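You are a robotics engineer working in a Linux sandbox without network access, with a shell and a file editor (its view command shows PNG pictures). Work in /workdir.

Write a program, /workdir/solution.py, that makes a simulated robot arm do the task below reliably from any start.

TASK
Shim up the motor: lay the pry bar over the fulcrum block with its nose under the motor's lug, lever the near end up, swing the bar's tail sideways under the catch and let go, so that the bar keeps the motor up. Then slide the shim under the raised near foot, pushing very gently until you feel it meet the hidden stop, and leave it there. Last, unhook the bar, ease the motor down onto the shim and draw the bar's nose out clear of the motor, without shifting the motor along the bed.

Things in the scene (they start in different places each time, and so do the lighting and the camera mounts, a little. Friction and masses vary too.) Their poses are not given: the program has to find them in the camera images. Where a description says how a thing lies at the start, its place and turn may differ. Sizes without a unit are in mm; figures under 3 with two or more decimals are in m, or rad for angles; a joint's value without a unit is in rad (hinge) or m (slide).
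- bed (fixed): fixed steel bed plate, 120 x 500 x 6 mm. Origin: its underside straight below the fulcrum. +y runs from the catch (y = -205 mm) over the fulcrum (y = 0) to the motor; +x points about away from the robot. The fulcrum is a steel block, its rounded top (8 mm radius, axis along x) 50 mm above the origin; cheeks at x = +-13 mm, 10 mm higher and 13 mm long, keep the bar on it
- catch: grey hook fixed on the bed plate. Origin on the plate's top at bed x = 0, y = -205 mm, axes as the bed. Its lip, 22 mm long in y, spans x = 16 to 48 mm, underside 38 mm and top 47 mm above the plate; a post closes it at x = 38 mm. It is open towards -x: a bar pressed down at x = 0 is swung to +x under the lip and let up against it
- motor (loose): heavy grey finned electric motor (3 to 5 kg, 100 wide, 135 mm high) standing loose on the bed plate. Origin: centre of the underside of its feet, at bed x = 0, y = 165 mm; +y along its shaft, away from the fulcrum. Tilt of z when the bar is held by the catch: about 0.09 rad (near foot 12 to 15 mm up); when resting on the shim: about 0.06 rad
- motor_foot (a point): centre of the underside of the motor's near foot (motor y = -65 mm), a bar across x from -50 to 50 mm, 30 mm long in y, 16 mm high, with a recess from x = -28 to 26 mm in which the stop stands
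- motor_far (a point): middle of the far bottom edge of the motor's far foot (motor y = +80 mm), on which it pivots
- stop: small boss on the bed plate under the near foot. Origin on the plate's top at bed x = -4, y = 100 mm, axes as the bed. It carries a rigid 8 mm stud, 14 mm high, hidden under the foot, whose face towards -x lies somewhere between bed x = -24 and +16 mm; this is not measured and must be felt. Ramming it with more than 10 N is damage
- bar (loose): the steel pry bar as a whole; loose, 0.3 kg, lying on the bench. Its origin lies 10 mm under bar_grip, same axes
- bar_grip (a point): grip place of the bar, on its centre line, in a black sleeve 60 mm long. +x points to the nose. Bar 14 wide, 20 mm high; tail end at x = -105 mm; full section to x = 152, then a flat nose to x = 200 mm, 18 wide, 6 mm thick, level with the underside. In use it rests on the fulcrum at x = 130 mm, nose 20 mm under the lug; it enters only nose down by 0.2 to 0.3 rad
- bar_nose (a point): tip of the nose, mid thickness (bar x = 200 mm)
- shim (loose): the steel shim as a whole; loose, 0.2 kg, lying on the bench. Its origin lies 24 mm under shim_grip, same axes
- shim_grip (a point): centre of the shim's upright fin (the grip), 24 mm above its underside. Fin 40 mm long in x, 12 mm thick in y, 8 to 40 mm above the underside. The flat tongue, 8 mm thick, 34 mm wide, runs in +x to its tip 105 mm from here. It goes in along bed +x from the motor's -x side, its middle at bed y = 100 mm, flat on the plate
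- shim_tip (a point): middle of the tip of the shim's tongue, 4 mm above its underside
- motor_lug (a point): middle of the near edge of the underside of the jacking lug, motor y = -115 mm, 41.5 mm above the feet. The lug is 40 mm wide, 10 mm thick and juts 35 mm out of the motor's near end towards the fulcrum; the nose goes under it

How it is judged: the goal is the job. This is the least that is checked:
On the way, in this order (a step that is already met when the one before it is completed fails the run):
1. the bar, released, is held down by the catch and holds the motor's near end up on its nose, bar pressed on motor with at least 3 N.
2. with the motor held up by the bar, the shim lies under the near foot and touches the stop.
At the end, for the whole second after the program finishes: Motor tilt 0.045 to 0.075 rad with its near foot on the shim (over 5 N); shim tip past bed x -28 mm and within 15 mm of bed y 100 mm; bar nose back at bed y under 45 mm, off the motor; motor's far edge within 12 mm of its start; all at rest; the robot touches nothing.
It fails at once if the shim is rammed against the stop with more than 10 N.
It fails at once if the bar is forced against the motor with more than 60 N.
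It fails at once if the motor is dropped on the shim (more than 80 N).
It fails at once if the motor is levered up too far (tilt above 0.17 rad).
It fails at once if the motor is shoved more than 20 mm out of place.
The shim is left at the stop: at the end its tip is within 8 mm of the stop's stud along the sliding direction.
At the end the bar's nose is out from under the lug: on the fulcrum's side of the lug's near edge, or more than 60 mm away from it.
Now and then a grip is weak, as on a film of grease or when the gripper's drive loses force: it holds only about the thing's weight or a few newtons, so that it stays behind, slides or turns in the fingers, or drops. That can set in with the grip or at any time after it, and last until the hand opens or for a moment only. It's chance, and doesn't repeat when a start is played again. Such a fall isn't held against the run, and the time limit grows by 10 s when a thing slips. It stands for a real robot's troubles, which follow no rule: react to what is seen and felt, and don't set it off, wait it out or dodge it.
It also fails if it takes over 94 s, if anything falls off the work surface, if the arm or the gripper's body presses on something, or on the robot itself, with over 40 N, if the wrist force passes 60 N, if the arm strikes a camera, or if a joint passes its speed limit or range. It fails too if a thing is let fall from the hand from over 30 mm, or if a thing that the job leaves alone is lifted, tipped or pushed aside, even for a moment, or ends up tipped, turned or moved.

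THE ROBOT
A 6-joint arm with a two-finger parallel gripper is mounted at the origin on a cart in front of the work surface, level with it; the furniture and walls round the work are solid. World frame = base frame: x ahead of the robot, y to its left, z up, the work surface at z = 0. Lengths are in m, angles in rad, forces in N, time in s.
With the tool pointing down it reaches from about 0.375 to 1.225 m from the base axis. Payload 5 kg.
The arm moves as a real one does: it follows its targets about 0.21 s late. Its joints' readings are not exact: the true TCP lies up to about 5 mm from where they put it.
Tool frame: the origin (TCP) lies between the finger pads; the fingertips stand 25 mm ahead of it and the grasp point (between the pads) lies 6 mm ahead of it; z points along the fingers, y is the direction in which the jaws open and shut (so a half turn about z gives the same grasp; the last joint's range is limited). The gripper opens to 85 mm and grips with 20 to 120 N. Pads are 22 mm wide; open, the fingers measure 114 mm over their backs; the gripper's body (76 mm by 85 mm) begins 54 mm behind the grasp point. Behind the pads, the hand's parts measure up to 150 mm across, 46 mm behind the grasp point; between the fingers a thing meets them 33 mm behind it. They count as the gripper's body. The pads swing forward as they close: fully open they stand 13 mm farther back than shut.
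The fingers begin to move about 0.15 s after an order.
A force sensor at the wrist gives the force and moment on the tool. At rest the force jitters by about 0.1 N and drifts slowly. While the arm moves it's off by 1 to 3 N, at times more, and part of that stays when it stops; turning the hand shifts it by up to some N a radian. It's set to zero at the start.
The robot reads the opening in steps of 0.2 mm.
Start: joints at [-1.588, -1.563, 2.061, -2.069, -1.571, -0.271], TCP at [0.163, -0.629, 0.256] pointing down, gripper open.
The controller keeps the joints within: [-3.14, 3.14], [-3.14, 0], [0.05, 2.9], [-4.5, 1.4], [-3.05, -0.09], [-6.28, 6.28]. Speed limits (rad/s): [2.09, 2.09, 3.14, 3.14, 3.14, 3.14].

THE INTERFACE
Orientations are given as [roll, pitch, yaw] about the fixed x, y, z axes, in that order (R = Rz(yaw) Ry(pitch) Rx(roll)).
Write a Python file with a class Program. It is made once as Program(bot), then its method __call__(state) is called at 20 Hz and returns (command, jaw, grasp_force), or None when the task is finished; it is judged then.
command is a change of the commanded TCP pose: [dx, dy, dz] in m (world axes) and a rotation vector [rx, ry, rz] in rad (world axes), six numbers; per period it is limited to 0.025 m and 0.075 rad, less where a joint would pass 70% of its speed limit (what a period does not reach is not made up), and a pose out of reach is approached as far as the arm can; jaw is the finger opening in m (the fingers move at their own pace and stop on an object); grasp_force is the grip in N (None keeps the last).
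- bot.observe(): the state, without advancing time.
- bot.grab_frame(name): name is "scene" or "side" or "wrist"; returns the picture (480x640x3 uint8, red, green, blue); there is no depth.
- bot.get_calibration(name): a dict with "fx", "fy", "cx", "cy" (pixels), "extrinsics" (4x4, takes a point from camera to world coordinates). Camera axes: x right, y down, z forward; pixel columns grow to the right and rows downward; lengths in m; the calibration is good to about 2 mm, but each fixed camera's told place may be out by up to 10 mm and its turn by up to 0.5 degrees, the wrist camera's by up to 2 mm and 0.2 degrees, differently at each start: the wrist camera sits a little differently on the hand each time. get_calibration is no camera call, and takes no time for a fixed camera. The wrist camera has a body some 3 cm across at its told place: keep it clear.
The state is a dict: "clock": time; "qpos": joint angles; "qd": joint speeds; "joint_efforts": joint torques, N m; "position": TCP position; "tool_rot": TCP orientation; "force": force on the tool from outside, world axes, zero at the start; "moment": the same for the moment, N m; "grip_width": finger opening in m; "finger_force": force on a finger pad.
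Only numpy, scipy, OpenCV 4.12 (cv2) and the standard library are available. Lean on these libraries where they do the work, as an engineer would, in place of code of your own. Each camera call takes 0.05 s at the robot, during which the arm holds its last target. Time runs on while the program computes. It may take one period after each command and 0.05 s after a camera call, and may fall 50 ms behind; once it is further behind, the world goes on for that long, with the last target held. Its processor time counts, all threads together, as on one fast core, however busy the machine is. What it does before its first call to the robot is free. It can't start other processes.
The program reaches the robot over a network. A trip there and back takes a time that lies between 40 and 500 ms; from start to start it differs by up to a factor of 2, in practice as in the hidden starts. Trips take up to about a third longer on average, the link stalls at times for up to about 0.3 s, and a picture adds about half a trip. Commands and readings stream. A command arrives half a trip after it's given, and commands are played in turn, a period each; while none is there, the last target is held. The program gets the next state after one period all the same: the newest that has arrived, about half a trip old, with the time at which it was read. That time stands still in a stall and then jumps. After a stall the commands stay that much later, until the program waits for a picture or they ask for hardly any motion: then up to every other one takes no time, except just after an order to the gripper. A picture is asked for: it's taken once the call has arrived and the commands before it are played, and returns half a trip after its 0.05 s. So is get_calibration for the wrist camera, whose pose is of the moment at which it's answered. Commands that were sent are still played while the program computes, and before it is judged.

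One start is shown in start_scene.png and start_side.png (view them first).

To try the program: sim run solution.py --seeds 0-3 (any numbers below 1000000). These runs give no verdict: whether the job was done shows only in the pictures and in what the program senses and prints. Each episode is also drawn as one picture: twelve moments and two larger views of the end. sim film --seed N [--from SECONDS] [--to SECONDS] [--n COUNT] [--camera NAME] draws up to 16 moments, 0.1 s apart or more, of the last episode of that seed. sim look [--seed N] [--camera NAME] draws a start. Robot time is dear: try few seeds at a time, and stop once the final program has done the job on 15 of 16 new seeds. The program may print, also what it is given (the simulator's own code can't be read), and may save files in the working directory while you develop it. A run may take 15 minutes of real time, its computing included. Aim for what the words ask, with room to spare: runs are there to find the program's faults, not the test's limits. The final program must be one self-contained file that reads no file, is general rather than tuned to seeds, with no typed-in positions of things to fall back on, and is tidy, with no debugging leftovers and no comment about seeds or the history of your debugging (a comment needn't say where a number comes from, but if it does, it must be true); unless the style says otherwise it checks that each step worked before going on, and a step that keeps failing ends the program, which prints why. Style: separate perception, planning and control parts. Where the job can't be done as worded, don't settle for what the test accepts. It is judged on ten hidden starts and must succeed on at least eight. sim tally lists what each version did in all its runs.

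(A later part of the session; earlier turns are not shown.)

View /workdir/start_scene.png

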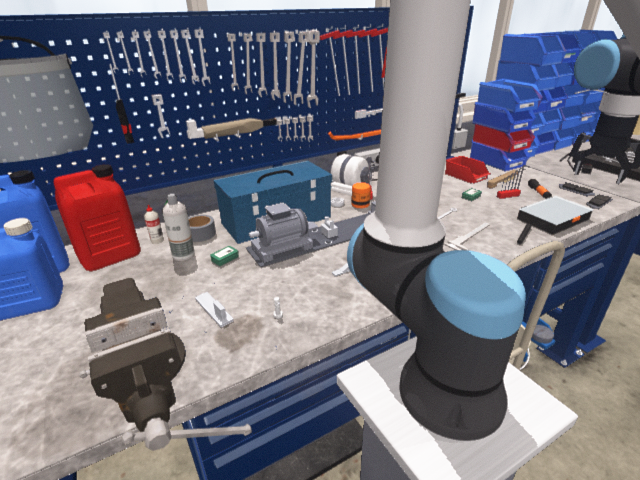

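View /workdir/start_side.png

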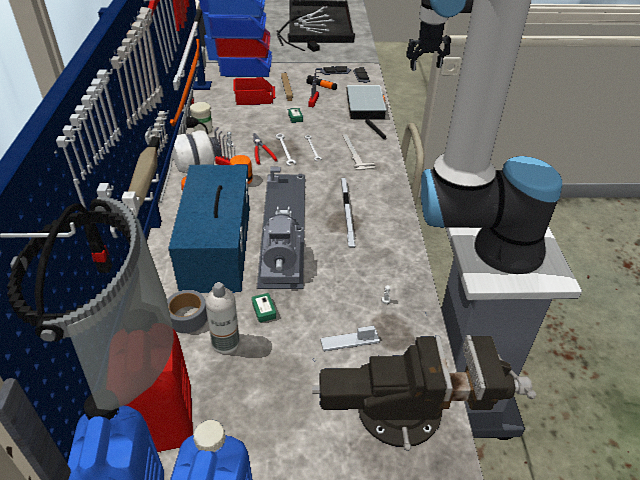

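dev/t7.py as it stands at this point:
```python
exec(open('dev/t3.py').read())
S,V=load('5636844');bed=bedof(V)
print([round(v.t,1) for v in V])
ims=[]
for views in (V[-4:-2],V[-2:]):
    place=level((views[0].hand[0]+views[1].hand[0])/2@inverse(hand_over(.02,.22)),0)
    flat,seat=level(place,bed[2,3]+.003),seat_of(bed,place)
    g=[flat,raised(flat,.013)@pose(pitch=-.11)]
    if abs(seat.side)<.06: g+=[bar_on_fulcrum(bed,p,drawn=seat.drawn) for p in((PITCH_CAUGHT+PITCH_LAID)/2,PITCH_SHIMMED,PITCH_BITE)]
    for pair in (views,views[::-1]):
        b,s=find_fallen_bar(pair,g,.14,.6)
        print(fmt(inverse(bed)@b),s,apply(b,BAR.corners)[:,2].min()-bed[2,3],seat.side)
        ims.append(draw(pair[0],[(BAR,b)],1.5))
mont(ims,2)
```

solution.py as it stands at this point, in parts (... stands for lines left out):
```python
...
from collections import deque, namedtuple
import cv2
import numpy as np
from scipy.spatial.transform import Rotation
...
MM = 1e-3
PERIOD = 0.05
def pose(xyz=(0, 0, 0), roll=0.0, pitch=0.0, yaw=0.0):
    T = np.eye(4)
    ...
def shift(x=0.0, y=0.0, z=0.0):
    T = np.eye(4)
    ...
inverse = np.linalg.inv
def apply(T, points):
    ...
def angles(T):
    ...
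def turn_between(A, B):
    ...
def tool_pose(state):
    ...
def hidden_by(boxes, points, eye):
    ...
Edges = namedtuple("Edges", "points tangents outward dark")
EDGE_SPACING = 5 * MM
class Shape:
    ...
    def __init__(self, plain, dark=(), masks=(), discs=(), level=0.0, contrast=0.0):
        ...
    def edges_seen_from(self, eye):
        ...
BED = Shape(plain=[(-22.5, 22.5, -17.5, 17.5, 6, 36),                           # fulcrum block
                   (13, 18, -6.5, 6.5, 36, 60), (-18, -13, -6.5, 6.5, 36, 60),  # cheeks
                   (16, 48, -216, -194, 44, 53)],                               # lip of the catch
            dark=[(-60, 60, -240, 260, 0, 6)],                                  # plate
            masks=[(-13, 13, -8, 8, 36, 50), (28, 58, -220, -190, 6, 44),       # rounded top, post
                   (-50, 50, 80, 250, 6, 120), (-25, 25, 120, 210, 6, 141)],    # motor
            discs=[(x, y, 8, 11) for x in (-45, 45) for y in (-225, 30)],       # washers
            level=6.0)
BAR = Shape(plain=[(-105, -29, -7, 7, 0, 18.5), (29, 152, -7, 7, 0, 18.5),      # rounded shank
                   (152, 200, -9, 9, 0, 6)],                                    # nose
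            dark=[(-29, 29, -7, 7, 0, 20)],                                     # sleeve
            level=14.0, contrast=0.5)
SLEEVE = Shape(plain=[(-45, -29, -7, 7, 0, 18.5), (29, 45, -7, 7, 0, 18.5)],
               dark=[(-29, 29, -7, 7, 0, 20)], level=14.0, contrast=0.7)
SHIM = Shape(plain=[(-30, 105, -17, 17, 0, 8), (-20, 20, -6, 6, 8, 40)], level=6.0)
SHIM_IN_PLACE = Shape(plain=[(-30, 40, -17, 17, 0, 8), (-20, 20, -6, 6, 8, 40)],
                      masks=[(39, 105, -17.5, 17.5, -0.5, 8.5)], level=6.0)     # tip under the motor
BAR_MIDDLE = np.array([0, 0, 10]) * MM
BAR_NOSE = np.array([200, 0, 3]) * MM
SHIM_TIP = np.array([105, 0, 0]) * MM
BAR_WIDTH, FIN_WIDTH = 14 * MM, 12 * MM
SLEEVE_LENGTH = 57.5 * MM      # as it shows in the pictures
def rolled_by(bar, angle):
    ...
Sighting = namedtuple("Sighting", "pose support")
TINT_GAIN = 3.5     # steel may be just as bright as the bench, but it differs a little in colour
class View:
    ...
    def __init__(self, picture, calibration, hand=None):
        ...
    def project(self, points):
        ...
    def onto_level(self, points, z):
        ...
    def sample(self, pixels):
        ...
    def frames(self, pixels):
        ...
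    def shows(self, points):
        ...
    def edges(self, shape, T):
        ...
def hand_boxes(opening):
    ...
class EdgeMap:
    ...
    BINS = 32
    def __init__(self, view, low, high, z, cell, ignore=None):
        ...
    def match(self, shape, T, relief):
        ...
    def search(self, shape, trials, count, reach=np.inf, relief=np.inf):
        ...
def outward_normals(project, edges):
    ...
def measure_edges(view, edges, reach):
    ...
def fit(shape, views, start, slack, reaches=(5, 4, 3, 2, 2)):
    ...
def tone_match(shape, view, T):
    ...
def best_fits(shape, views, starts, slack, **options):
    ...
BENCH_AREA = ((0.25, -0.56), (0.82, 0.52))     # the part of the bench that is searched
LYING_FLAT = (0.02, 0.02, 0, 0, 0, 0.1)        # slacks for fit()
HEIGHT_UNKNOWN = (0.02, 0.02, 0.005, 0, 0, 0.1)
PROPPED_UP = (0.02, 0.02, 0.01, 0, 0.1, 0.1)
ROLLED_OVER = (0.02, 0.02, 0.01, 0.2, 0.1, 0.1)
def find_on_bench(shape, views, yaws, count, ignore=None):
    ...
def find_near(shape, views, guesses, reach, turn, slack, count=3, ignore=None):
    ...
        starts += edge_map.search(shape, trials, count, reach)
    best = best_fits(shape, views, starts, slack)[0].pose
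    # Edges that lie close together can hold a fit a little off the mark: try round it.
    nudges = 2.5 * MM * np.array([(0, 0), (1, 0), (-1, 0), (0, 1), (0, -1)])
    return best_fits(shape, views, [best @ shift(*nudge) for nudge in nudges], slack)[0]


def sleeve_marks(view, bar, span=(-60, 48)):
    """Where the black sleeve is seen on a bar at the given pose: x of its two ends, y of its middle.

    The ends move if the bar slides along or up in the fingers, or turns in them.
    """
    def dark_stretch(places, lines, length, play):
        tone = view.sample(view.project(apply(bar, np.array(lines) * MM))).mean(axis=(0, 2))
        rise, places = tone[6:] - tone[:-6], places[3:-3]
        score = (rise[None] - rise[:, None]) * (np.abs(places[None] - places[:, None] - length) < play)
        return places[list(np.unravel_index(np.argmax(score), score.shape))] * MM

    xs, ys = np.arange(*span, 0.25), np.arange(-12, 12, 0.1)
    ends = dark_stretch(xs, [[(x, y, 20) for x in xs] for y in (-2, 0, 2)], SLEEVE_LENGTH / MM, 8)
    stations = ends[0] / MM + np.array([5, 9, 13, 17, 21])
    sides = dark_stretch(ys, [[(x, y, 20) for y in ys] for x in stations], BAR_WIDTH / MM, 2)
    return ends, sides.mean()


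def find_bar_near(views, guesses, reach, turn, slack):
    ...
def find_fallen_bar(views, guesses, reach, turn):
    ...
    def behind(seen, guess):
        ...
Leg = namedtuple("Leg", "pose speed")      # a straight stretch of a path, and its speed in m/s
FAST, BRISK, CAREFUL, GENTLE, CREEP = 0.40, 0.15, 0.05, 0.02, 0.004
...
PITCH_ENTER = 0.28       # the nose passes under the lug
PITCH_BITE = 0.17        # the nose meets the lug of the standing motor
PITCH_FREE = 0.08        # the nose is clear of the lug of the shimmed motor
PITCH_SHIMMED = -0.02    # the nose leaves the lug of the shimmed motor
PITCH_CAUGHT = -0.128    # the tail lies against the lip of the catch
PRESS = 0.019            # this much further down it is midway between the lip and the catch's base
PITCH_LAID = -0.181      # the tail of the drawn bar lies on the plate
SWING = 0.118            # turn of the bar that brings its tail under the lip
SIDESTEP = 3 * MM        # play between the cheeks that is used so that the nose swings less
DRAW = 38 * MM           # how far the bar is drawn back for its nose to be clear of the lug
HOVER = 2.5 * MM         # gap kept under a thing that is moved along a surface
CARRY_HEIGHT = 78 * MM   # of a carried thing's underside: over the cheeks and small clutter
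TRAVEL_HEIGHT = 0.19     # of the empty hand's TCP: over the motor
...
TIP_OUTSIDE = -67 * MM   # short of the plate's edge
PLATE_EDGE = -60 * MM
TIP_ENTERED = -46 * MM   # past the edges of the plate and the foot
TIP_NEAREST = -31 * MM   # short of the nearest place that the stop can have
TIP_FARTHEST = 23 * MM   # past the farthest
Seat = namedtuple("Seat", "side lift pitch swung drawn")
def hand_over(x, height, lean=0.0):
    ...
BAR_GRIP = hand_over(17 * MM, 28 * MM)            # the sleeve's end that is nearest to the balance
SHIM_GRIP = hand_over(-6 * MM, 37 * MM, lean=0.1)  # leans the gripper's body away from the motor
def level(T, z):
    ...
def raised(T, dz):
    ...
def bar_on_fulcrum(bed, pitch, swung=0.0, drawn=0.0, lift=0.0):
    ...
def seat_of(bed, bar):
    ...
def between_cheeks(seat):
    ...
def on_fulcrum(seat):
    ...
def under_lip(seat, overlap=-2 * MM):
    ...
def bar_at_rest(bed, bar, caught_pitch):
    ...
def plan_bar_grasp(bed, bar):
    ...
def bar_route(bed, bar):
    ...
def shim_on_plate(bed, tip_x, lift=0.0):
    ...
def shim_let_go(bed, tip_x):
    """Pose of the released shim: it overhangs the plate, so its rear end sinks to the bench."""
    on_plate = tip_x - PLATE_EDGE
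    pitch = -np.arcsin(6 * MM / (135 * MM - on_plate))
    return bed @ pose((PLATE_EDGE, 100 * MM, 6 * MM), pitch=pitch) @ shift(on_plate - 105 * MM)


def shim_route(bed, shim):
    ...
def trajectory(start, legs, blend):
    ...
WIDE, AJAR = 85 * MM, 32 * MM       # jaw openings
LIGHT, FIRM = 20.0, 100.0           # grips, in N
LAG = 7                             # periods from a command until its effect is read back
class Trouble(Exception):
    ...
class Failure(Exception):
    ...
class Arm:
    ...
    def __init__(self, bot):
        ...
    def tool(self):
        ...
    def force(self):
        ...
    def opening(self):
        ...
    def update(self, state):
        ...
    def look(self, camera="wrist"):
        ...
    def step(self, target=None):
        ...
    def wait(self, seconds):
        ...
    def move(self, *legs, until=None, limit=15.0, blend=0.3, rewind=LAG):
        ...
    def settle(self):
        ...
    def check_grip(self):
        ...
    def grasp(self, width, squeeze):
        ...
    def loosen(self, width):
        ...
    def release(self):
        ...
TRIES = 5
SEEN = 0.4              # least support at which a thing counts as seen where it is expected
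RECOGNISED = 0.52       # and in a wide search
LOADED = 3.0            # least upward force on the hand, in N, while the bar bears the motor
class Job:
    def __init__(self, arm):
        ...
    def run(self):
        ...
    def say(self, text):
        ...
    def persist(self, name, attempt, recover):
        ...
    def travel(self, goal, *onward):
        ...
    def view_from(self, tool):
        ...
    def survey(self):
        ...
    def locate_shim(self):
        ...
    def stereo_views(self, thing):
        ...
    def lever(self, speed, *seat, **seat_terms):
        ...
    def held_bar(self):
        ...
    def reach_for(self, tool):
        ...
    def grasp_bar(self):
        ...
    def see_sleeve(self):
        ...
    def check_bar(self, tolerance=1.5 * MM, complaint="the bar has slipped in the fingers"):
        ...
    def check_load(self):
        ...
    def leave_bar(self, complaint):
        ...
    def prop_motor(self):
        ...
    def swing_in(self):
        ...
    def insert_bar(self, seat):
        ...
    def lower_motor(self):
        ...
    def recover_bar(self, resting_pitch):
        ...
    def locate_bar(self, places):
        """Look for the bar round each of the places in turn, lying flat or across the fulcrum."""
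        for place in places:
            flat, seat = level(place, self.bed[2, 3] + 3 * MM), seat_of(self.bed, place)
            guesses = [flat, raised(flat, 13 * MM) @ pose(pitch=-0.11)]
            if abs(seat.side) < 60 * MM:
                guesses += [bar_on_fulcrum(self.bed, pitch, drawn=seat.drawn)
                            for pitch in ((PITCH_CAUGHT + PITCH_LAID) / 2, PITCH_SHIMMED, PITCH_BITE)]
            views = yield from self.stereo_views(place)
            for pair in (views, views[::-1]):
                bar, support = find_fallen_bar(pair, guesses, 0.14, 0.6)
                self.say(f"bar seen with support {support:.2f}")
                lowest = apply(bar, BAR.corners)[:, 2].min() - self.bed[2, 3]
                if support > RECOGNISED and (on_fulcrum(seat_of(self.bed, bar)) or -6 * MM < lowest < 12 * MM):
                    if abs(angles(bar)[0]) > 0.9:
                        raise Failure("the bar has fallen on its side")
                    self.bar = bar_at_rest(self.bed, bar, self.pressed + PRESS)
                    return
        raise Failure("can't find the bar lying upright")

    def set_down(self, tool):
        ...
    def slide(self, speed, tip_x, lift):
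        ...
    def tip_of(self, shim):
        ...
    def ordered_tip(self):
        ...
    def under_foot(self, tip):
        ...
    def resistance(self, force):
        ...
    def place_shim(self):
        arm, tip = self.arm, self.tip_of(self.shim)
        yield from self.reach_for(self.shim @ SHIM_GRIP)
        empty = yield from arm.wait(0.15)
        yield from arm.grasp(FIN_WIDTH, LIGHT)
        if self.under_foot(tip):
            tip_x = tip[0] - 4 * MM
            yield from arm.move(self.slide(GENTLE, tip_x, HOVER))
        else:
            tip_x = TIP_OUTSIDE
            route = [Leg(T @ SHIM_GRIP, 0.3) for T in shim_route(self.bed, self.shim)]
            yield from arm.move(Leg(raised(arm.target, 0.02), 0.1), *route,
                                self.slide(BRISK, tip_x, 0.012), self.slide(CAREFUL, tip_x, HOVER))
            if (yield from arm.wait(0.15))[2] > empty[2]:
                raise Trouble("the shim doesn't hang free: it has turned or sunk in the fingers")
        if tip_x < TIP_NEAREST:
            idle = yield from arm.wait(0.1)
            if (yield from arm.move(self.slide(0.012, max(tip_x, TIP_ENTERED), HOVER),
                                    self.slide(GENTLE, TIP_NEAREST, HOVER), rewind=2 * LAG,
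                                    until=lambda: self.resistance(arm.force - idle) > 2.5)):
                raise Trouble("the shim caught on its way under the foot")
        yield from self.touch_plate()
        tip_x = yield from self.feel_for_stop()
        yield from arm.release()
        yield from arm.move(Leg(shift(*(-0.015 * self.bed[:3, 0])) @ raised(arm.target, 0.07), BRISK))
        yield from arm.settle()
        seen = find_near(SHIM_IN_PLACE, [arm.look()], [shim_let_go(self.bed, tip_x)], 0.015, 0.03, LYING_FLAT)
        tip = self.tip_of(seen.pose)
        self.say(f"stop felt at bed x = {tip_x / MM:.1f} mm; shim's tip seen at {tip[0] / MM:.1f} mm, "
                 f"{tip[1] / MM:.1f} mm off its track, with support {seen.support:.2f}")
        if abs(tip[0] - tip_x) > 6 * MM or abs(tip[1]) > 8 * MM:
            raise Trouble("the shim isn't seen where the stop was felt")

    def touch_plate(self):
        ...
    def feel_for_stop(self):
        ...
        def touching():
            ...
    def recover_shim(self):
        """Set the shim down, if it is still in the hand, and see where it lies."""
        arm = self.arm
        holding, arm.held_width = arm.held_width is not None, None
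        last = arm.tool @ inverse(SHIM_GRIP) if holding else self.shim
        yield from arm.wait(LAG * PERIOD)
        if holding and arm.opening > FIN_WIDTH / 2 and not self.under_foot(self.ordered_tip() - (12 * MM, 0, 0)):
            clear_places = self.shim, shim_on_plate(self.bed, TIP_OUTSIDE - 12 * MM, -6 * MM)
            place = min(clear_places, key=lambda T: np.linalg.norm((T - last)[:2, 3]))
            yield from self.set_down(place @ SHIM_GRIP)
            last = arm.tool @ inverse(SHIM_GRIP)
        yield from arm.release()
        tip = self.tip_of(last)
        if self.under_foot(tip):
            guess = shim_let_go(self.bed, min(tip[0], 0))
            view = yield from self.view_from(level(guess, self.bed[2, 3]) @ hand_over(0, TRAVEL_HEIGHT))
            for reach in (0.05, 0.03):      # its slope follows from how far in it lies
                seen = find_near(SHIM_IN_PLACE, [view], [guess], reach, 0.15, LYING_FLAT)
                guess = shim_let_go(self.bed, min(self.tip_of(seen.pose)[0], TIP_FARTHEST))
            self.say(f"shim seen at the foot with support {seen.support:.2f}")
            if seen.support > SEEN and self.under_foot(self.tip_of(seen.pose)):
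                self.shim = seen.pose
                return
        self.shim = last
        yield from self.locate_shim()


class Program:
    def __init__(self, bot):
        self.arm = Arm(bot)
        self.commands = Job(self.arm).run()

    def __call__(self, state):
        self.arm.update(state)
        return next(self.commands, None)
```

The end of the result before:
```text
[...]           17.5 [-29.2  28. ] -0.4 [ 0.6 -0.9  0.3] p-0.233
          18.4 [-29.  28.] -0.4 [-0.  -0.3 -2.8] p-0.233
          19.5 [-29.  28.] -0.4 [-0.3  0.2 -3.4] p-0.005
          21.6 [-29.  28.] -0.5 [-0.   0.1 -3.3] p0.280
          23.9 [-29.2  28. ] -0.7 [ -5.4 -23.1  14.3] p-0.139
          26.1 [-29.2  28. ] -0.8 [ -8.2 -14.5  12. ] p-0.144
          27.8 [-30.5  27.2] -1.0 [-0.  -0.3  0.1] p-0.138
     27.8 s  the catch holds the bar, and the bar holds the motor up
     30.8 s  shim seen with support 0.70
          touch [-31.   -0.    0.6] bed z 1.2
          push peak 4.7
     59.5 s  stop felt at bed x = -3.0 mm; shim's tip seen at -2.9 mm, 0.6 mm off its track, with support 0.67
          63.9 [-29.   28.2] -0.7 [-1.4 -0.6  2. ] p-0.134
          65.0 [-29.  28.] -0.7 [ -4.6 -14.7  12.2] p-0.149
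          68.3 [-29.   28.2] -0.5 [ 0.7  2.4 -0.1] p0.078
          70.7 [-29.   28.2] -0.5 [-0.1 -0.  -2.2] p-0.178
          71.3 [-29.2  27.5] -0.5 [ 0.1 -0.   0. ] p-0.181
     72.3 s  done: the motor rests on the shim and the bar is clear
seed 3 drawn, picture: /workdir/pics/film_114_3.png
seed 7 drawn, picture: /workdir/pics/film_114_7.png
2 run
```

```bash
cd /workdir && sed -e "s/'5636844'/'5623885'/; s/(V\[-4:-2\],V\[-2:\])/(V[-2:],)/" dev/t7.py > dev/t8.py && python3 dev/t8.py
```

View /workdir/data/m.png

```text
[0.0, 0.0, 3.3, 4.8, 8.1, 9.0, 12.2, 13.3]
[-181.9  -37.5    9.2] [-1.531  0.004  1.472] 0.6518233948489005 -0.0005647926289466715 -0.10378684301017486
[-200.7  -35.5    9.4] [1.609 0.003 1.47 ] 0.6334066027302762 -0.0005367196919316811 -0.10378684301017486
```

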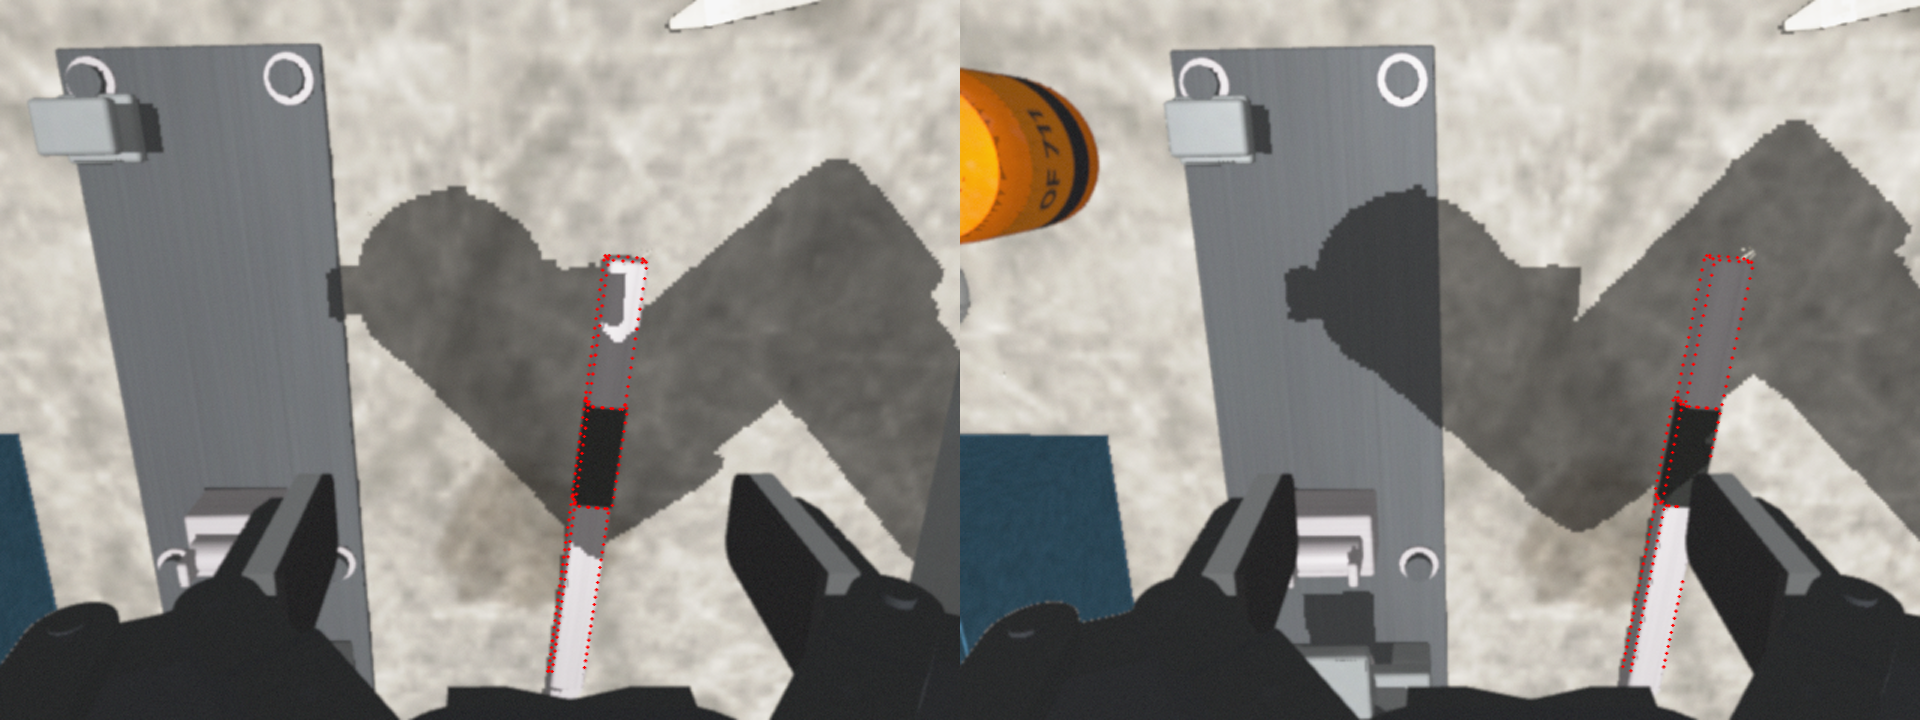

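```bash
cd /workdir && bash dev/inj "{}" && python3 - <<'E'
import ast,re
s=open('solution.py').read();t=ast.parse(s)
names={n.name for n in ast.walk(t) if isinstance(n,(ast.FunctionDef,ast.ClassDef))}|{n.id for n in ast.walk(t) if isinstance(n,ast.Name) and isinstance(n.ctx,ast.Store)}|{n.attr for n in ast.walk(t) if isinstance(n,ast.Attribute) and isinstance(n.ctx,ast.Store)}
print('unused',[n for n in names if len(re.findall(r'\b%s\b'%n,s))<2]);print('longest',max(map(len,s.splitlines())))
print(re.findall(r'.*(?:seed|debug|open\(|pickle|TODO).*',s))
E
md5sum solution.py; sim run solution.py --seeds 100-103
```

```text
unused ['__call__', 'Program']
longest 113
[]
a19af36df91f84e24554f01e83d36eb1  solution.py
seed 100: ran (74.17 s, 0.96 s of it while the program computed)
  peaks (forces smoothed over 0.04 s; joint_speed as a share of its limit): {'wrist_N': 25.95, 'joint_speed': 0.61}
  printed:
      4.6 s  bed seen with support 0.72, bar with 0.65
     18.8 s  the catch holds the bar, and the bar holds the motor up
     21.7 s  shim seen with support 0.74
     29.1 s  trouble in placing the shim: the shim caught on its way under the foot
     32.1 s  shim seen with support 0.74
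     60.1 s  stop felt at bed x = -3.1 mm; shim's tip seen at -2.5 mm, 0.5 mm off its track, with support 0.67
     72.8 s  done: the motor rests on the shim and the bar is clear
seed 101: ran (70.38 s, 0.84 s of it while the program computed)
  peaks (forces smoothed over 0.04 s; joint_speed as a share of its limit): {'wrist_N': 20.98, 'joint_speed': 0.57}
  printed:
      5.2 s  bed seen with support 0.77, bar with 0.69
     20.1 s  the catch holds the bar, and the bar holds the motor up
     22.9 s  shim seen with support 0.78
     52.6 s  stop felt at bed x = -0.9 mm; shim's tip seen at -0.7 mm, 0.9 mm off its track, with support 0.76
     69.0 s  done: the motor rests on the shim and the bar is clear
seed 102: stopped at 94.01 s: out of time (94.01 s, 1.95 s of it while the program computed)
  peaks (forces smoothed over 0.04 s; joint_speed as a share of its limit): {'wrist_N': 28.19, 'joint_speed': 0.52}
  printed:
      4.2 s  bed seen with support 0.75, bar with 0.69
     18.7 s  the catch holds the bar, and the bar holds the motor up
     21.6 s  shim seen with support 0.78
     58.6 s  stop felt at bed x = 13.5 mm; shim's tip seen at 20.9 mm, 0.1 mm off its track, with support 0.53
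     58.6 s  trouble in placing the shim: the shim isn't seen where the stop was felt
     61.0 s  shim seen with support 0.33
     62.5 s  shim seen with support 0.11
     64.0 s  shim seen with support 0.31
     65.9 s  shim seen with support 0.59
     69.4 s  trouble in placing the shim: the hand met an unexpected force of [ 0.1  7.6 20.5] N
     71.5 s  shim seen at the foot with support 0.72
     84.6 s  stop felt at bed x = 13.8 mm; shim's tip seen at 16.0 mm, 0.8 mm off its track, with support 0.65
seed 103: ran (58.71 s, 0.92 s of it while the program computed)
  peaks (forces smoothed over 0.04 s; joint_speed as a share of its limit): {'wrist_N': 17.38, 'joint_speed': 0.53}
  printed:
      4.8 s  bed seen with support 0.79, bar with 0.66
     20.0 s  the catch holds the bar, and the bar holds the motor up
     23.1 s  shim seen with support 0.73
     44.3 s  stop felt at bed x = -19.2 mm; shim's tip seen at -19.0 mm, 1.4 mm off its track, with support 0.73
     57.3 s  done: the motor rests on the shim and the bar is clear
seed 100 drawn, picture: /workdir/pics/film_118_100.png
seed 101 drawn, picture: /workdir/pics/film_118_101.png
seed 102 drawn, picture: /workdir/pics/film_118_102.png
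seed 103 drawn, picture: /workdir/pics/film_118_103.png
4 run
```

```bash
cd /workdir && sim film --seed 102 --from 55.5 --to 72 --n 16 --camera wrist; sim film --seed 100 --from 26 --to 30.5 --n 9 --camera side
```

```text
picture: /workdir/pics/part_11_102.png
picture: /workdir/pics/part_12_100.png
```

View /workdir/pics/part_11_102.png

```bash
cd /workdir && sim run dev/logged.py --seeds 102
```

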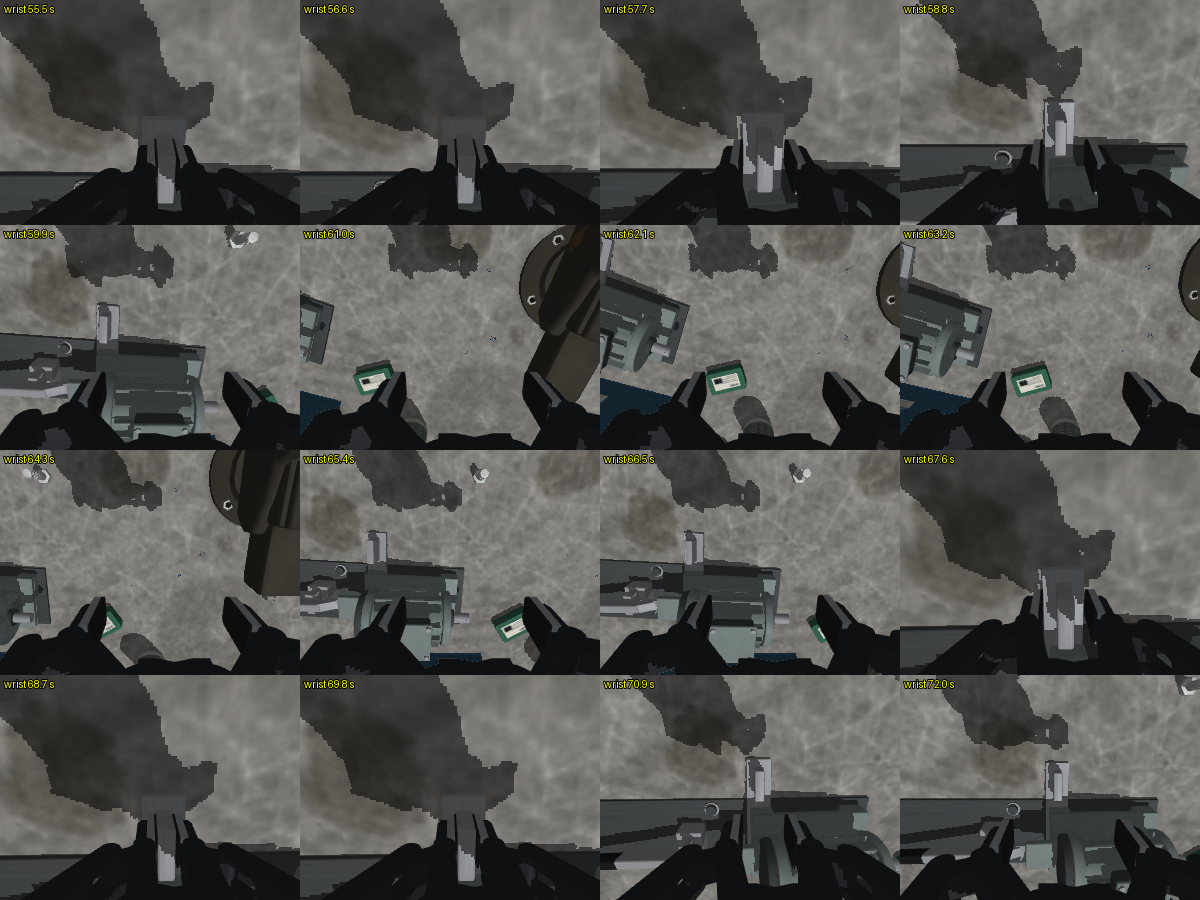

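```text
seed 102: ran (72.72 s, 0.82 s of it while the program computed)
  peaks (forces smoothed over 0.04 s; joint_speed as a share of its limit): {'wrist_N': 21.35, 'joint_speed': 0.52}
  printed:
    log 5991406
      4.3 s  bed seen with support 0.75, bar with 0.68
          7.2 [-29.8  27.5] -0.2 [0.7 0.8 5.7] p0.000
          8.3 [-29.8  27.5] -0.2 [ 0.2  0.1 -2.9] p-0.000
          10.1 [-29.8  27.5] -0.1 [-0.2  0.4 -3.2] p-0.000
          12.4 [-29.8  27.5] -0.1 [-0.1 -0.  -3. ] p0.280
          14.5 [-29.8  27.2] -0.3 [ -3.7 -17.4  11. ] p-0.140
          16.7 [-29.8  27.2] -0.4 [-6.8 -9.3 10.7] p-0.145
          18.6 [-30.8  26.8] -0.5 [-0.1 -0.1  0. ] p-0.131
     18.6 s  the catch holds the bar, and the bar holds the motor up
     21.6 s  shim seen with support 0.78
          touch [-31.   -0.    0.2] bed z -1.5
          push peak 4.3
     58.7 s  stop felt at bed x = 13.5 mm; shim's tip seen at 18.7 mm, 1.1 mm off its track, with support 0.65
          63.1 [-29.  28.] -0.4 [-0.8 -0.5  1. ] p-0.128
          64.0 [-29.  28.] -0.4 [ -3.4 -11.   10.7] p-0.144
          67.4 [-29.2  28. ] -0.3 [0.8 2.6 0.7] p0.078
          69.8 [-29.  28.] -0.2 [-0.2  0.1 -2.8] p-0.179
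          70.3 [-29.   27.8] -0.1 [ 0.1 -0.   0.2] p-0.181
     71.4 s  done: the motor rests on the shim and the bar is clear
seed 102 drawn, picture: /workdir/pics/film_119_102.png
1 run
```

```bash
cd /workdir && cat > dev/t9.py <<'E'
exec(open('dev/t3.py').read());ims=[]
def letgo(bed,tip_x,share):
    on=tip_x-PLATE_EDGE;p=-share*np.arcsin(.006/(.135-on))
    return bed@pose((PLATE_EDGE,.1,.006),pitch=p)@shift(on-.105)
for n in '5991406 5636844 5867434 5693900 5843696 5951586 5899470 5902511 5808956 5771461 5695481'.split():
    S,V=load(n);bed=bedof(V)
    tips=[(st['clock'],apply(inverse(bed)@tool_pose(st)@inverse(SHIM_GRIP),SHIM_TIP),j) for st,T,j in S]
    c=[(t,p) for t,p,j in tips if j==0 and abs(p[1]-.1)<.003 and abs(p[2]-.006)<.004]
    t,p=c[-1];v=next(v for v in V if v.t>t)
    out=[]
    for share in (1,.5,0):
        r=find_near(SHIM_IN_PLACE,[v],[letgo(bed,p[0],share)],.015,.03,LYING_FLAT)
        out.append('%5.1f %.2f'%((apply(inverse(bed)@r.pose,SHIM_TIP)[0]-p[0])*1e3,r.support))
        if n=='5991406': ims.append(draw(v,[(SHIM_IN_PLACE,r.pose)],4)[720:1520,1100:1640])
    print(n,'%5.1f'%(p[0]*1e3),out)
    if n=='5991406': trace(S,t-2.5,t+1.6,2)
mont(ims,3)
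E
python3 dev/t9.py
```

View /workdir/data/m.png

```text
5991406  13.5 ['  5.2 0.65', ' 13.5 0.52', '  0.9 0.69']
54.52 [496.75 -47.02  41.52] [-0.43 -0.03  0.14] p0.100 F [-0.2  0.  -1.9] M [ 0.03  0.33 -0.01] 11.7 19.6
54.62 [496.43 -46.99  41.53] [-0.07 -0.06  0.13] p0.100 F [-0.1  0.1 -1.8] M [0.02 0.31 0.  ] 11.7 19.6
54.72 [496.29 -46.98  41.54] [ 0.15 -0.07  0.12] p0.100 F [-0.1  0.  -2. ] M [ 0.04  0.33 -0.  ] 11.7 19.6
54.82 [496.23 -46.98  41.54] [ 0.29 -0.08  0.12] p0.100 F [-0.2  0.1 -2. ] M [0.03 0.33 0.01] 11.7 19.6
54.92 [496.24 -46.98  41.54] [ 0.36 -0.09  0.12] p0.100 F [-0.   0.1 -2.1] M [ 0.03  0.33 -0.01] 11.7 19.6
55.01 [496.28 -46.97  41.54] [ 0.4  -0.1   0.12] p0.100 F [-0.   0.  -2.2] M [0.02 0.33 0.  ] 11.7 19.6
55.12 [496.36 -46.97  41.54] [ 0.4  -0.11  0.12] p0.100 F [-0.1  0.1 -2.2] M [ 0.01  0.32 -0.  ] 11.7 19.6
55.22 [496.43 -46.98  41.54] [ 0.41 -0.1   0.12] p0.100 F [-0.1 -0.  -2.1] M [ 0.03  0.32 -0.01] 11.7 19.6
55.32 [496.51 -46.99  41.54] [ 0.41 -0.09  0.12] p0.100 F [-0.1 -0.  -2. ] M [ 0.03  0.33 -0.01] 11.7 19.6
55.42 [496.59 -47.01  41.54] [ 0.41 -0.09  0.12] p0.100 F [-0.1  0.1 -2.2] M [0.01 0.33 0.  ] 11.7 19.6
55.52 [496.66 -47.01  41.54] [ 0.42 -0.09  0.12] p0.100 F [-0.1  0.2 -2. ] M [ 0.02  0.33 -0.01] 11.7 19.6
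55.62 [496.76 -47.02  41.54] [ 0.4  -0.09  0.12] p0.100 F [-0.2  0.  -2. ] M [ 0.03  0.34 -0.  ] 11.7 19.6
55.73 [496.83 -47.02  41.54] [ 0.41 -0.09  0.12] p0.100 F [-0.1 -0.1 -2.1] M [ 0.02  0.32 -0.01] 11.7 19.6
55.82 [496.9  -47.02  41.54] [ 0.42 -0.09  0.12] p0.100 F [-0.1  0.  -1.9] M [ 0.02  0.33 -0.  ] 11.7 19.6
55.92 [496.98 -47.02  41.53] [ 0.42 -0.09  0.13] p0.100 F [-0.5 -0.  -1.9] M [ 0.02  0.42 -0.  ] 11.7 19.6
56.02 [497.02 -47.02  41.51] [ 0.46 -0.1   0.15] p0.100 F [-1.   0.1 -1.7] M [ 0.02  0.54 -0.01] 11.7 19.6
56.12 [497.05 -47.01  41.48] [ 0.51 -0.11  0.18] p0.099 F [-1.6  0.  -1.5] M [ 0.    0.71 -0.02] 11.7 19.7
56.23 [497.09 -47.    41.46] [ 0.55 -0.13  0.2 ] p0.099 F [-2.5 -0.1 -1.1] M [ 0.01  0.88 -0.02] 11.7 19.7
56.32 [497.12 -47.    41.44] [ 0.6  -0.14  0.22] p0.099 F [-3.  -0.1 -0.8] M [-0.    1.01 -0.03] 11.7 19.8
56.42 [497.15 -46.99  41.41] [ 0.29 -0.13  0.25] p0.099 F [-3.8  0.2 -0.4] M [ 0.    1.18 -0.03] 11.7 19.9
56.52 [497.18 -46.98  41.38] [ 0.26 -0.13  0.28] p0.099 F [-4.4  0.1 -0. ] M [-0.01  1.34 -0.06] 11.7 19.9
56.61 [497.16 -46.99  41.39] [ 0.28 -0.13  0.27] p0.099 F [-3.9 -0.1 -0.3] M [-0.03  1.19 -0.06] 11.7 19.9
56.72 [497.13 -47.01  41.41] [ 0.31 -0.11  0.25] p0.099 F [-3.3 -0.1 -0.6] M [-0.03  1.06 -0.06] 11.7 19.9
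56.82 [497.11 -47.01  41.43] [ 0.33 -0.1   0.23] p0.099 F [-3.1 -0.2 -0.8] M [-0.07  1.01 -0.05] 11.7 19.8
56.92 [497.11 -47.01  41.43] [ 0.33 -0.11  0.23] p0.099 F [-3.1 -0.2 -0.8] M [-0.06  0.99 -0.06] 11.7 19.8
57.02 [497.11 -47.01  41.44] [ 0.33 -0.11  0.22] p0.099 F [-2.8 -0.2 -0.8] M [-0.07  0.98 -0.06] 11.7 19.8
57.12 [497.11 -47.01  41.44] [ 0.33 -0.11  0.23] p0.099 F [-2.8 -0.2 -0.9] M [-0.07  0.98 -0.06] 11.7 19.8
57.22 [497.11 -47.01  41.44] [ 0.33 -0.11  0.22] p0.099 F [-2.9 -0.3 -0.9] M [-0.07  0.97 -0.06] 11.7 19.8
57.32 [497.11 -47.01  41.44] [ 0.33 -0.11  0.22] p0.099 F [-0.6  0.3 -0.7] M [ 0.05  0.29 -0.01] 12.2 0.0
57.42 [497.41 -47.11  41.63] [ 0.03 -0.01  0.03] p0.100 F [-0.1  0.2  0.1] M [0.01 0.22 0.01] 26.3 0.0
57.51 [497.44 -47.11  41.65] [-0.78  0.04  3.68] p0.100 F [-0.2  0.2  0. ] M [0.03 0.21 0.  ] 32.0 0.0
57.62 [497.43 -47.12  41.66] [-2.61  0.15 12.22] p0.100 F [ 0.1  0.1 -0.3] M [ 0.01  0.2  -0.  ] 32.0 0.0
57.72 [497.23 -47.09  42.38] [-5.28  0.3  24.95] p0.100 F [ 0.1  0.1 -0.4] M [0.02 0.2  0.  ] 32.0 0.0
57.82 [496.47 -47.05  45.69] [-7.66  0.44 36.3 ] p0.100 F [-0.4 -0.7 -1.2] M [ 0.01  0.21 -0.  ] 32.0 0.0
57.92 [494.79 -46.97  53.69] [-9.    0.55 42.41] p0.099 F [-0.2  0.3 -1.3] M [ 0.02  0.19 -0.  ] 32.0 0.0
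58.02 [492.55 -46.9   64.94] [-8.87  0.61 41.05] p0.100 F [-0.3 -0.1 -0.4] M [ 0.02  0.21 -0.  ] 32.0 0.0
58.12 [490.14 -46.82  76.97] [-7.53  0.59 34.02] p0.100 F [-0.7 -0.1  0.2] M [ 0.01  0.2  -0.01] 32.0 0.0
58.22 [487.51 -46.69  89.83] [-5.05  0.47 21.83] p0.100 F [-0.3 -0.8  0.3] M [ 0.01  0.21 -0.01] 32.0 0.0
58.32 [485.33 -46.54 100.11] [-2.86  0.32 11.55] p0.100 F [0.6 0.6 1. ] M [0.02 0.21 0.01] 32.0 0.0
58.42 [483.88 -46.41 106.55] [-1.42  0.19  5.11] p0.101 F [-0.3 -0.   0.2] M [0.   0.21 0.01] 32.0 0.0
58.52 [483.11 -46.32 109.6 ] [-0.64  0.1   2.07] p0.100 F [-0.4  0.   0.2] M [ 0.01  0.2  -0.  ] 32.0 0.0
58.61 [482.76 -46.27 110.78] [-0.29  0.05  0.88] p0.100 F [-0.1 -0.1 -0.1] M [ 0.   0.2 -0. ] 32.0 0.0
5636844  -3.0 ['  0.1 0.67', ' -0.8 0.64', ' -1.9 0.58']
5867434   1.5 ['  0.9 0.73', ' -0.2 0.67', ' -1.2 0.63']
5693900 -10.1 ['  0.2 0.78', ' -0.7 0.71', ' -1.8 0.65']
5843696  -9.0 ['  0.2 0.78', ' -0.7 0.70', ' -1.8 0.63']
5951586  -4.7 ['  0.5 0.66', ' -0.4 0.60', ' -1.3 0.52']
5899470  -8.4 ['  0.7 0.65', ' -0.4 0.60', ' -4.1 0.56']
5902511  -8.5 [' -0.2 0.81', ' -1.2 0.74', ' -2.2 0.67']
5808956   6.3 ['  0.2 0.72', ' -0.7 0.68', ' -1.9 0.63']
5771461  11.4 ['  0.8 0.80', ' -0.1 0.74', ' -0.8 0.68']
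5695481   8.5 ['  0.4 0.74', ' -0.4 0.66', ' -1.3 0.61']
```

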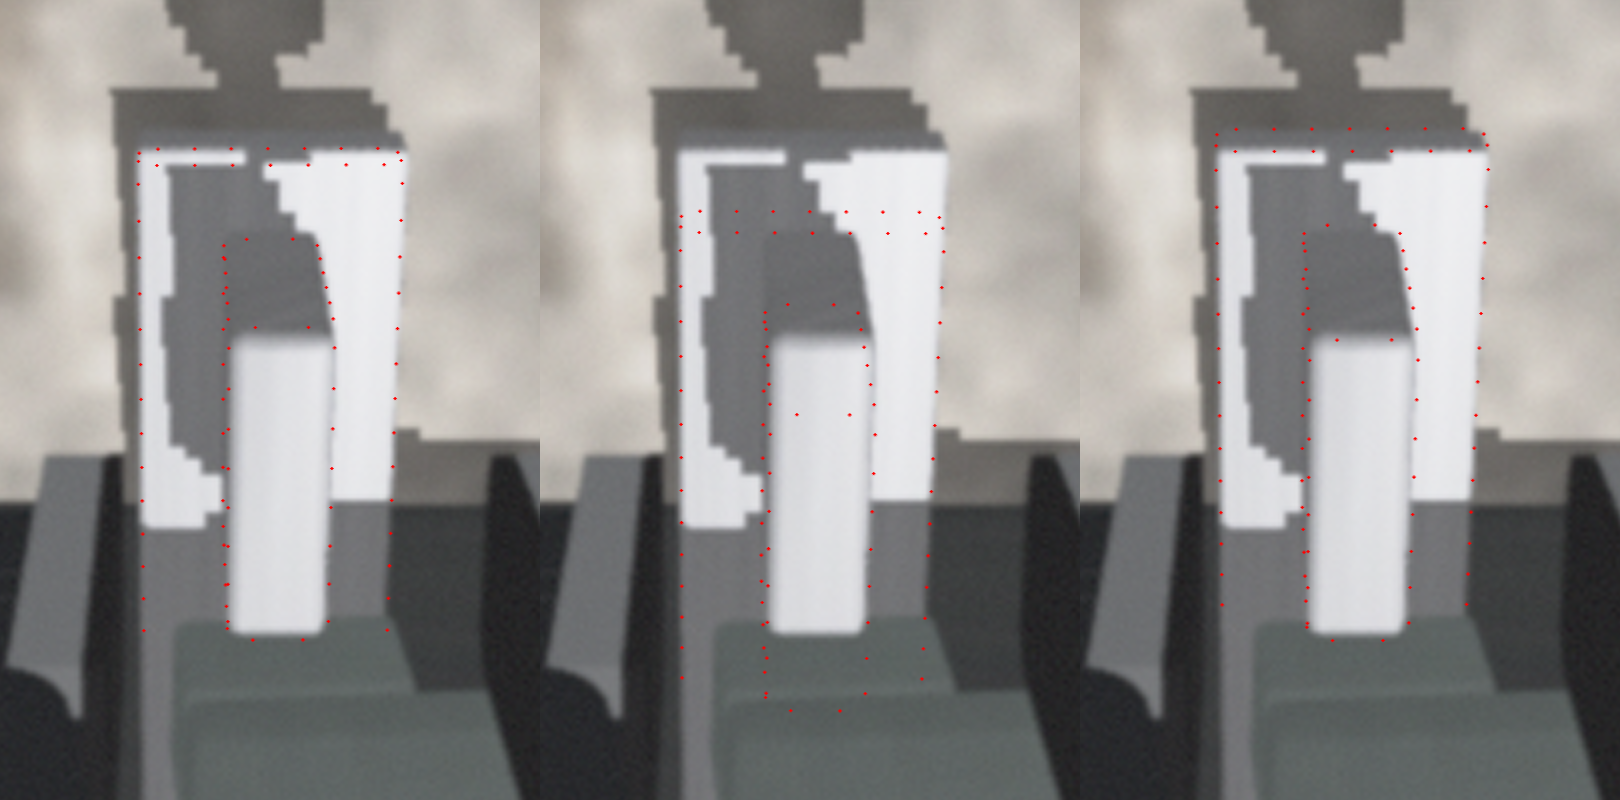

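```bash
cd /workdir && python3 - <<'E'
exec(open('/workdir/dev/ed.py').read())
ed('c_plan','''    """Pose of the released shim: it overhangs the plate, so its rear end sinks to the bench."""
    on_plate = tip_x - PLATE_EDGE
    pitch = -np.arcsin(6 * MM / (135 * MM - on_plate))
    return bed @ pose((PLATE_EDGE, 100 * MM, 6 * MM), pitch=pitch) @ shift(on_plate - 105 * MM)
''','''    """Poses that the released shim may have: its rear end sinks to the bench unless it lies far in."""
    on_plate = min(tip_x, TIP_FARTHEST) - PLATE_EDGE
    sunk = -np.arcsin(6 * MM / (135 * MM - on_plate))
    return [bed @ pose((PLATE_EDGE, 100 * MM, 6 * MM), pitch=pitch) @ shift(on_plate - 105 * MM)
            for pitch in ([sunk, 0.0] if tip_x > 0 else [sunk])]
''')
ed('e_job','''        tip_x = yield from self.feel_for_stop()
        yield from arm.release()
        yield from arm.move(Leg(shift(*(-0.015 * self.bed[:3, 0])) @ raised(arm.target, 0.07), BRISK))
        yield from arm.settle()
        seen = find_near(SHIM_IN_PLACE, [arm.look()], [shim_let_go(self.bed, tip_x)], 0.015, 0.03, LYING_FLAT)
        tip = self.tip_of(seen.pose)
''','''        yield from self.leave_shim((yield from self.feel_for_stop()))

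    def leave_shim(self, tip_x):
        """Let go of the shim, and see that it stays at the stop."""
        arm, expected = self.arm, shim_let_go(self.bed, tip_x)
        self.shim = expected[0]
        yield from arm.release()
        yield from arm.move(Leg(shift(*(-0.015 * self.bed[:3, 0])) @ raised(arm.target, 0.07), BRISK))
        yield from arm.settle()
        seen = find_as_expected(SHIM_IN_PLACE, arm.look(), expected, 0.015)
        tip = self.tip_of(seen.pose)
''','''        if abs(tip[0] - tip_x) > 6 * MM or abs''','''        if tip[0] < tip_x - 5 * MM or abs''',
'''        tip = self.tip_of(last)
        if self.under_foot(tip):
            guess = shim_let_go(self.bed, min(tip[0], 0))
            view = yield from self.view_from(level(guess, self.bed[2, 3]) @ hand_over(0, TRAVEL_HEIGHT))
            for reach in (0.05, 0.03):      # its slope follows from how far in it lies
                seen = find_near(SHIM_IN_PLACE, [view], [guess], reach, 0.15, LYING_FLAT)
                guess = shim_let_go(self.bed, min(self.tip_of(seen.pose)[0], TIP_FARTHEST))
            self.say(f"shim seen at the foot with support {seen.support:.2f}")
            if seen.support > SEEN and self.under_foot(self.tip_of(seen.pose)):
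                self.shim = seen.pose
                return
        self.shim = last
        yield from self.locate_shim()
''','''        self.shim = last
        if not (yield from self.locate_shim_at_foot()):
            yield from self.locate_shim()
            yield from self.locate_shim_at_foot()

    def locate_shim_at_foot(self):
        """If the shim seems to be under the foot, see just how it lies there. Returns whether it is."""
        tip = self.tip_of(self.shim)
        if not self.under_foot(tip):
            return False
        spot = shim_on_plate(self.bed, min(tip[0], 0), -6 * MM)
        view = yield from self.view_from(spot @ hand_over(0, TRAVEL_HEIGHT))
        for reach in (0.05, 0.03):      # its slope follows from how far in it lies
            seen = find_near(SHIM_IN_PLACE, [view], shim_let_go(self.bed, tip[0]), reach, 0.15, LYING_FLAT)
            tip = self.tip_of(seen.pose)
        self.say(f"shim seen at the foot with support {seen.support:.2f}")
        if seen.support < SEEN or not self.under_foot(tip):
            return False
        self.shim = seen.pose
        return True
''',
'''        if holding and arm.opening > FIN_WIDTH / 2 and not self.under_foot(self.ordered_tip() - (12 * MM, 0, 0)):
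''','''        well_in = self.under_foot(self.ordered_tip() - (12 * MM, 0, 0))
        if holding and arm.opening > FIN_WIDTH / 2 and not well_in:
''',
'''                if support > RECOGNISED and (on_fulcrum(seat_of(self.bed, bar)) or -6 * MM < lowest < 12 * MM):
''','''                resting = on_fulcrum(seat_of(self.bed, bar)) or -6 * MM < lowest < 12 * MM
                if support > RECOGNISED and resting:
''')
ed('b_perc','''def sleeve_marks(''','''def find_as_expected(shape, view, expected, reach):
    """The thing at one of its expected poses, unless it fits clearly better within `reach` of them."""
    there = best_fits(shape, [view], expected, LYING_FLAT)[0]
    nearby = find_near(shape, [view], expected, reach, 0.03, LYING_FLAT)
    return nearby if nearby.support > there.support + 0.05 else there


def sleeve_marks(''')
E
bash dev/inj "{}"
cat > dev/t9.py <<'E'
exec(open('dev/t3.py').read())
for n in '5991406 5636844 5867434 5693900 5843696 5951586 5899470 5902511 5808956 5771461 5695481'.split():
    S,V=load(n);bed=bedof(V)
    tips=[(st['clock'],apply(inverse(bed)@tool_pose(st)@inverse(SHIM_GRIP),SHIM_TIP),j) for st,T,j in S]
    t,p=[(t,p) for t,p,j in tips if j==0 and abs(p[1]-.1)<.003 and abs(p[2]-.006)<.004][-1];v=next(v for v in V if v.t>t)
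    out=[]
    for d in (0,.004,.008,.012):
        r=find_as_expected(SHIM_IN_PLACE,v,shim_let_go(bed,p[0]+d),.015)
        out.append('%5.1f %.2f'%((apply(inverse(bed)@r.pose,SHIM_TIP)[0]-p[0]-d)*1e3,r.support))
    print(n,'%5.1f'%(p[0]*1e3),out)
E
python3 dev/t9.py
```

View /workdir/pics/part_12_100.png

```text
5991406  13.5 ['  0.9 0.70', ' -0.3 0.63', ' -1.1 0.61', '-11.1 0.70']
5636844  -3.0 ['  0.1 0.67', ' -3.9 0.67', ' -8.0 0.67', '-12.0 0.67']
5867434   1.5 ['  0.8 0.70', ' -3.1 0.74', ' -7.1 0.73', '-11.2 0.71']
5693900 -10.1 ['  0.2 0.77', ' -3.8 0.78', ' -7.8 0.78', '-11.8 0.78']
5843696  -9.0 ['  0.1 0.77', ' -3.8 0.78', ' -7.9 0.77', '-11.9 0.77']
5951586  -4.7 ['  0.4 0.65', ' -1.5 0.56', ' -7.5 0.66', '-11.6 0.66']
5899470  -8.4 ['  0.7 0.65', ' -3.3 0.65', ' -7.3 0.64', '-11.4 0.63']
5902511  -8.5 [' -0.3 0.81', ' -4.3 0.80', ' -8.3 0.81', '-14.1 0.68']
5808956   6.3 ['  0.2 0.71', ' -3.8 0.72', ' -7.9 0.71', '-12.0 0.70']
5771461  11.4 ['  0.8 0.79', ' -3.1 0.80', ' -7.2 0.80', '-11.3 0.80']
5695481   8.5 ['  0.4 0.72', ' -3.6 0.73', ' -7.6 0.73', '-11.7 0.72']
```

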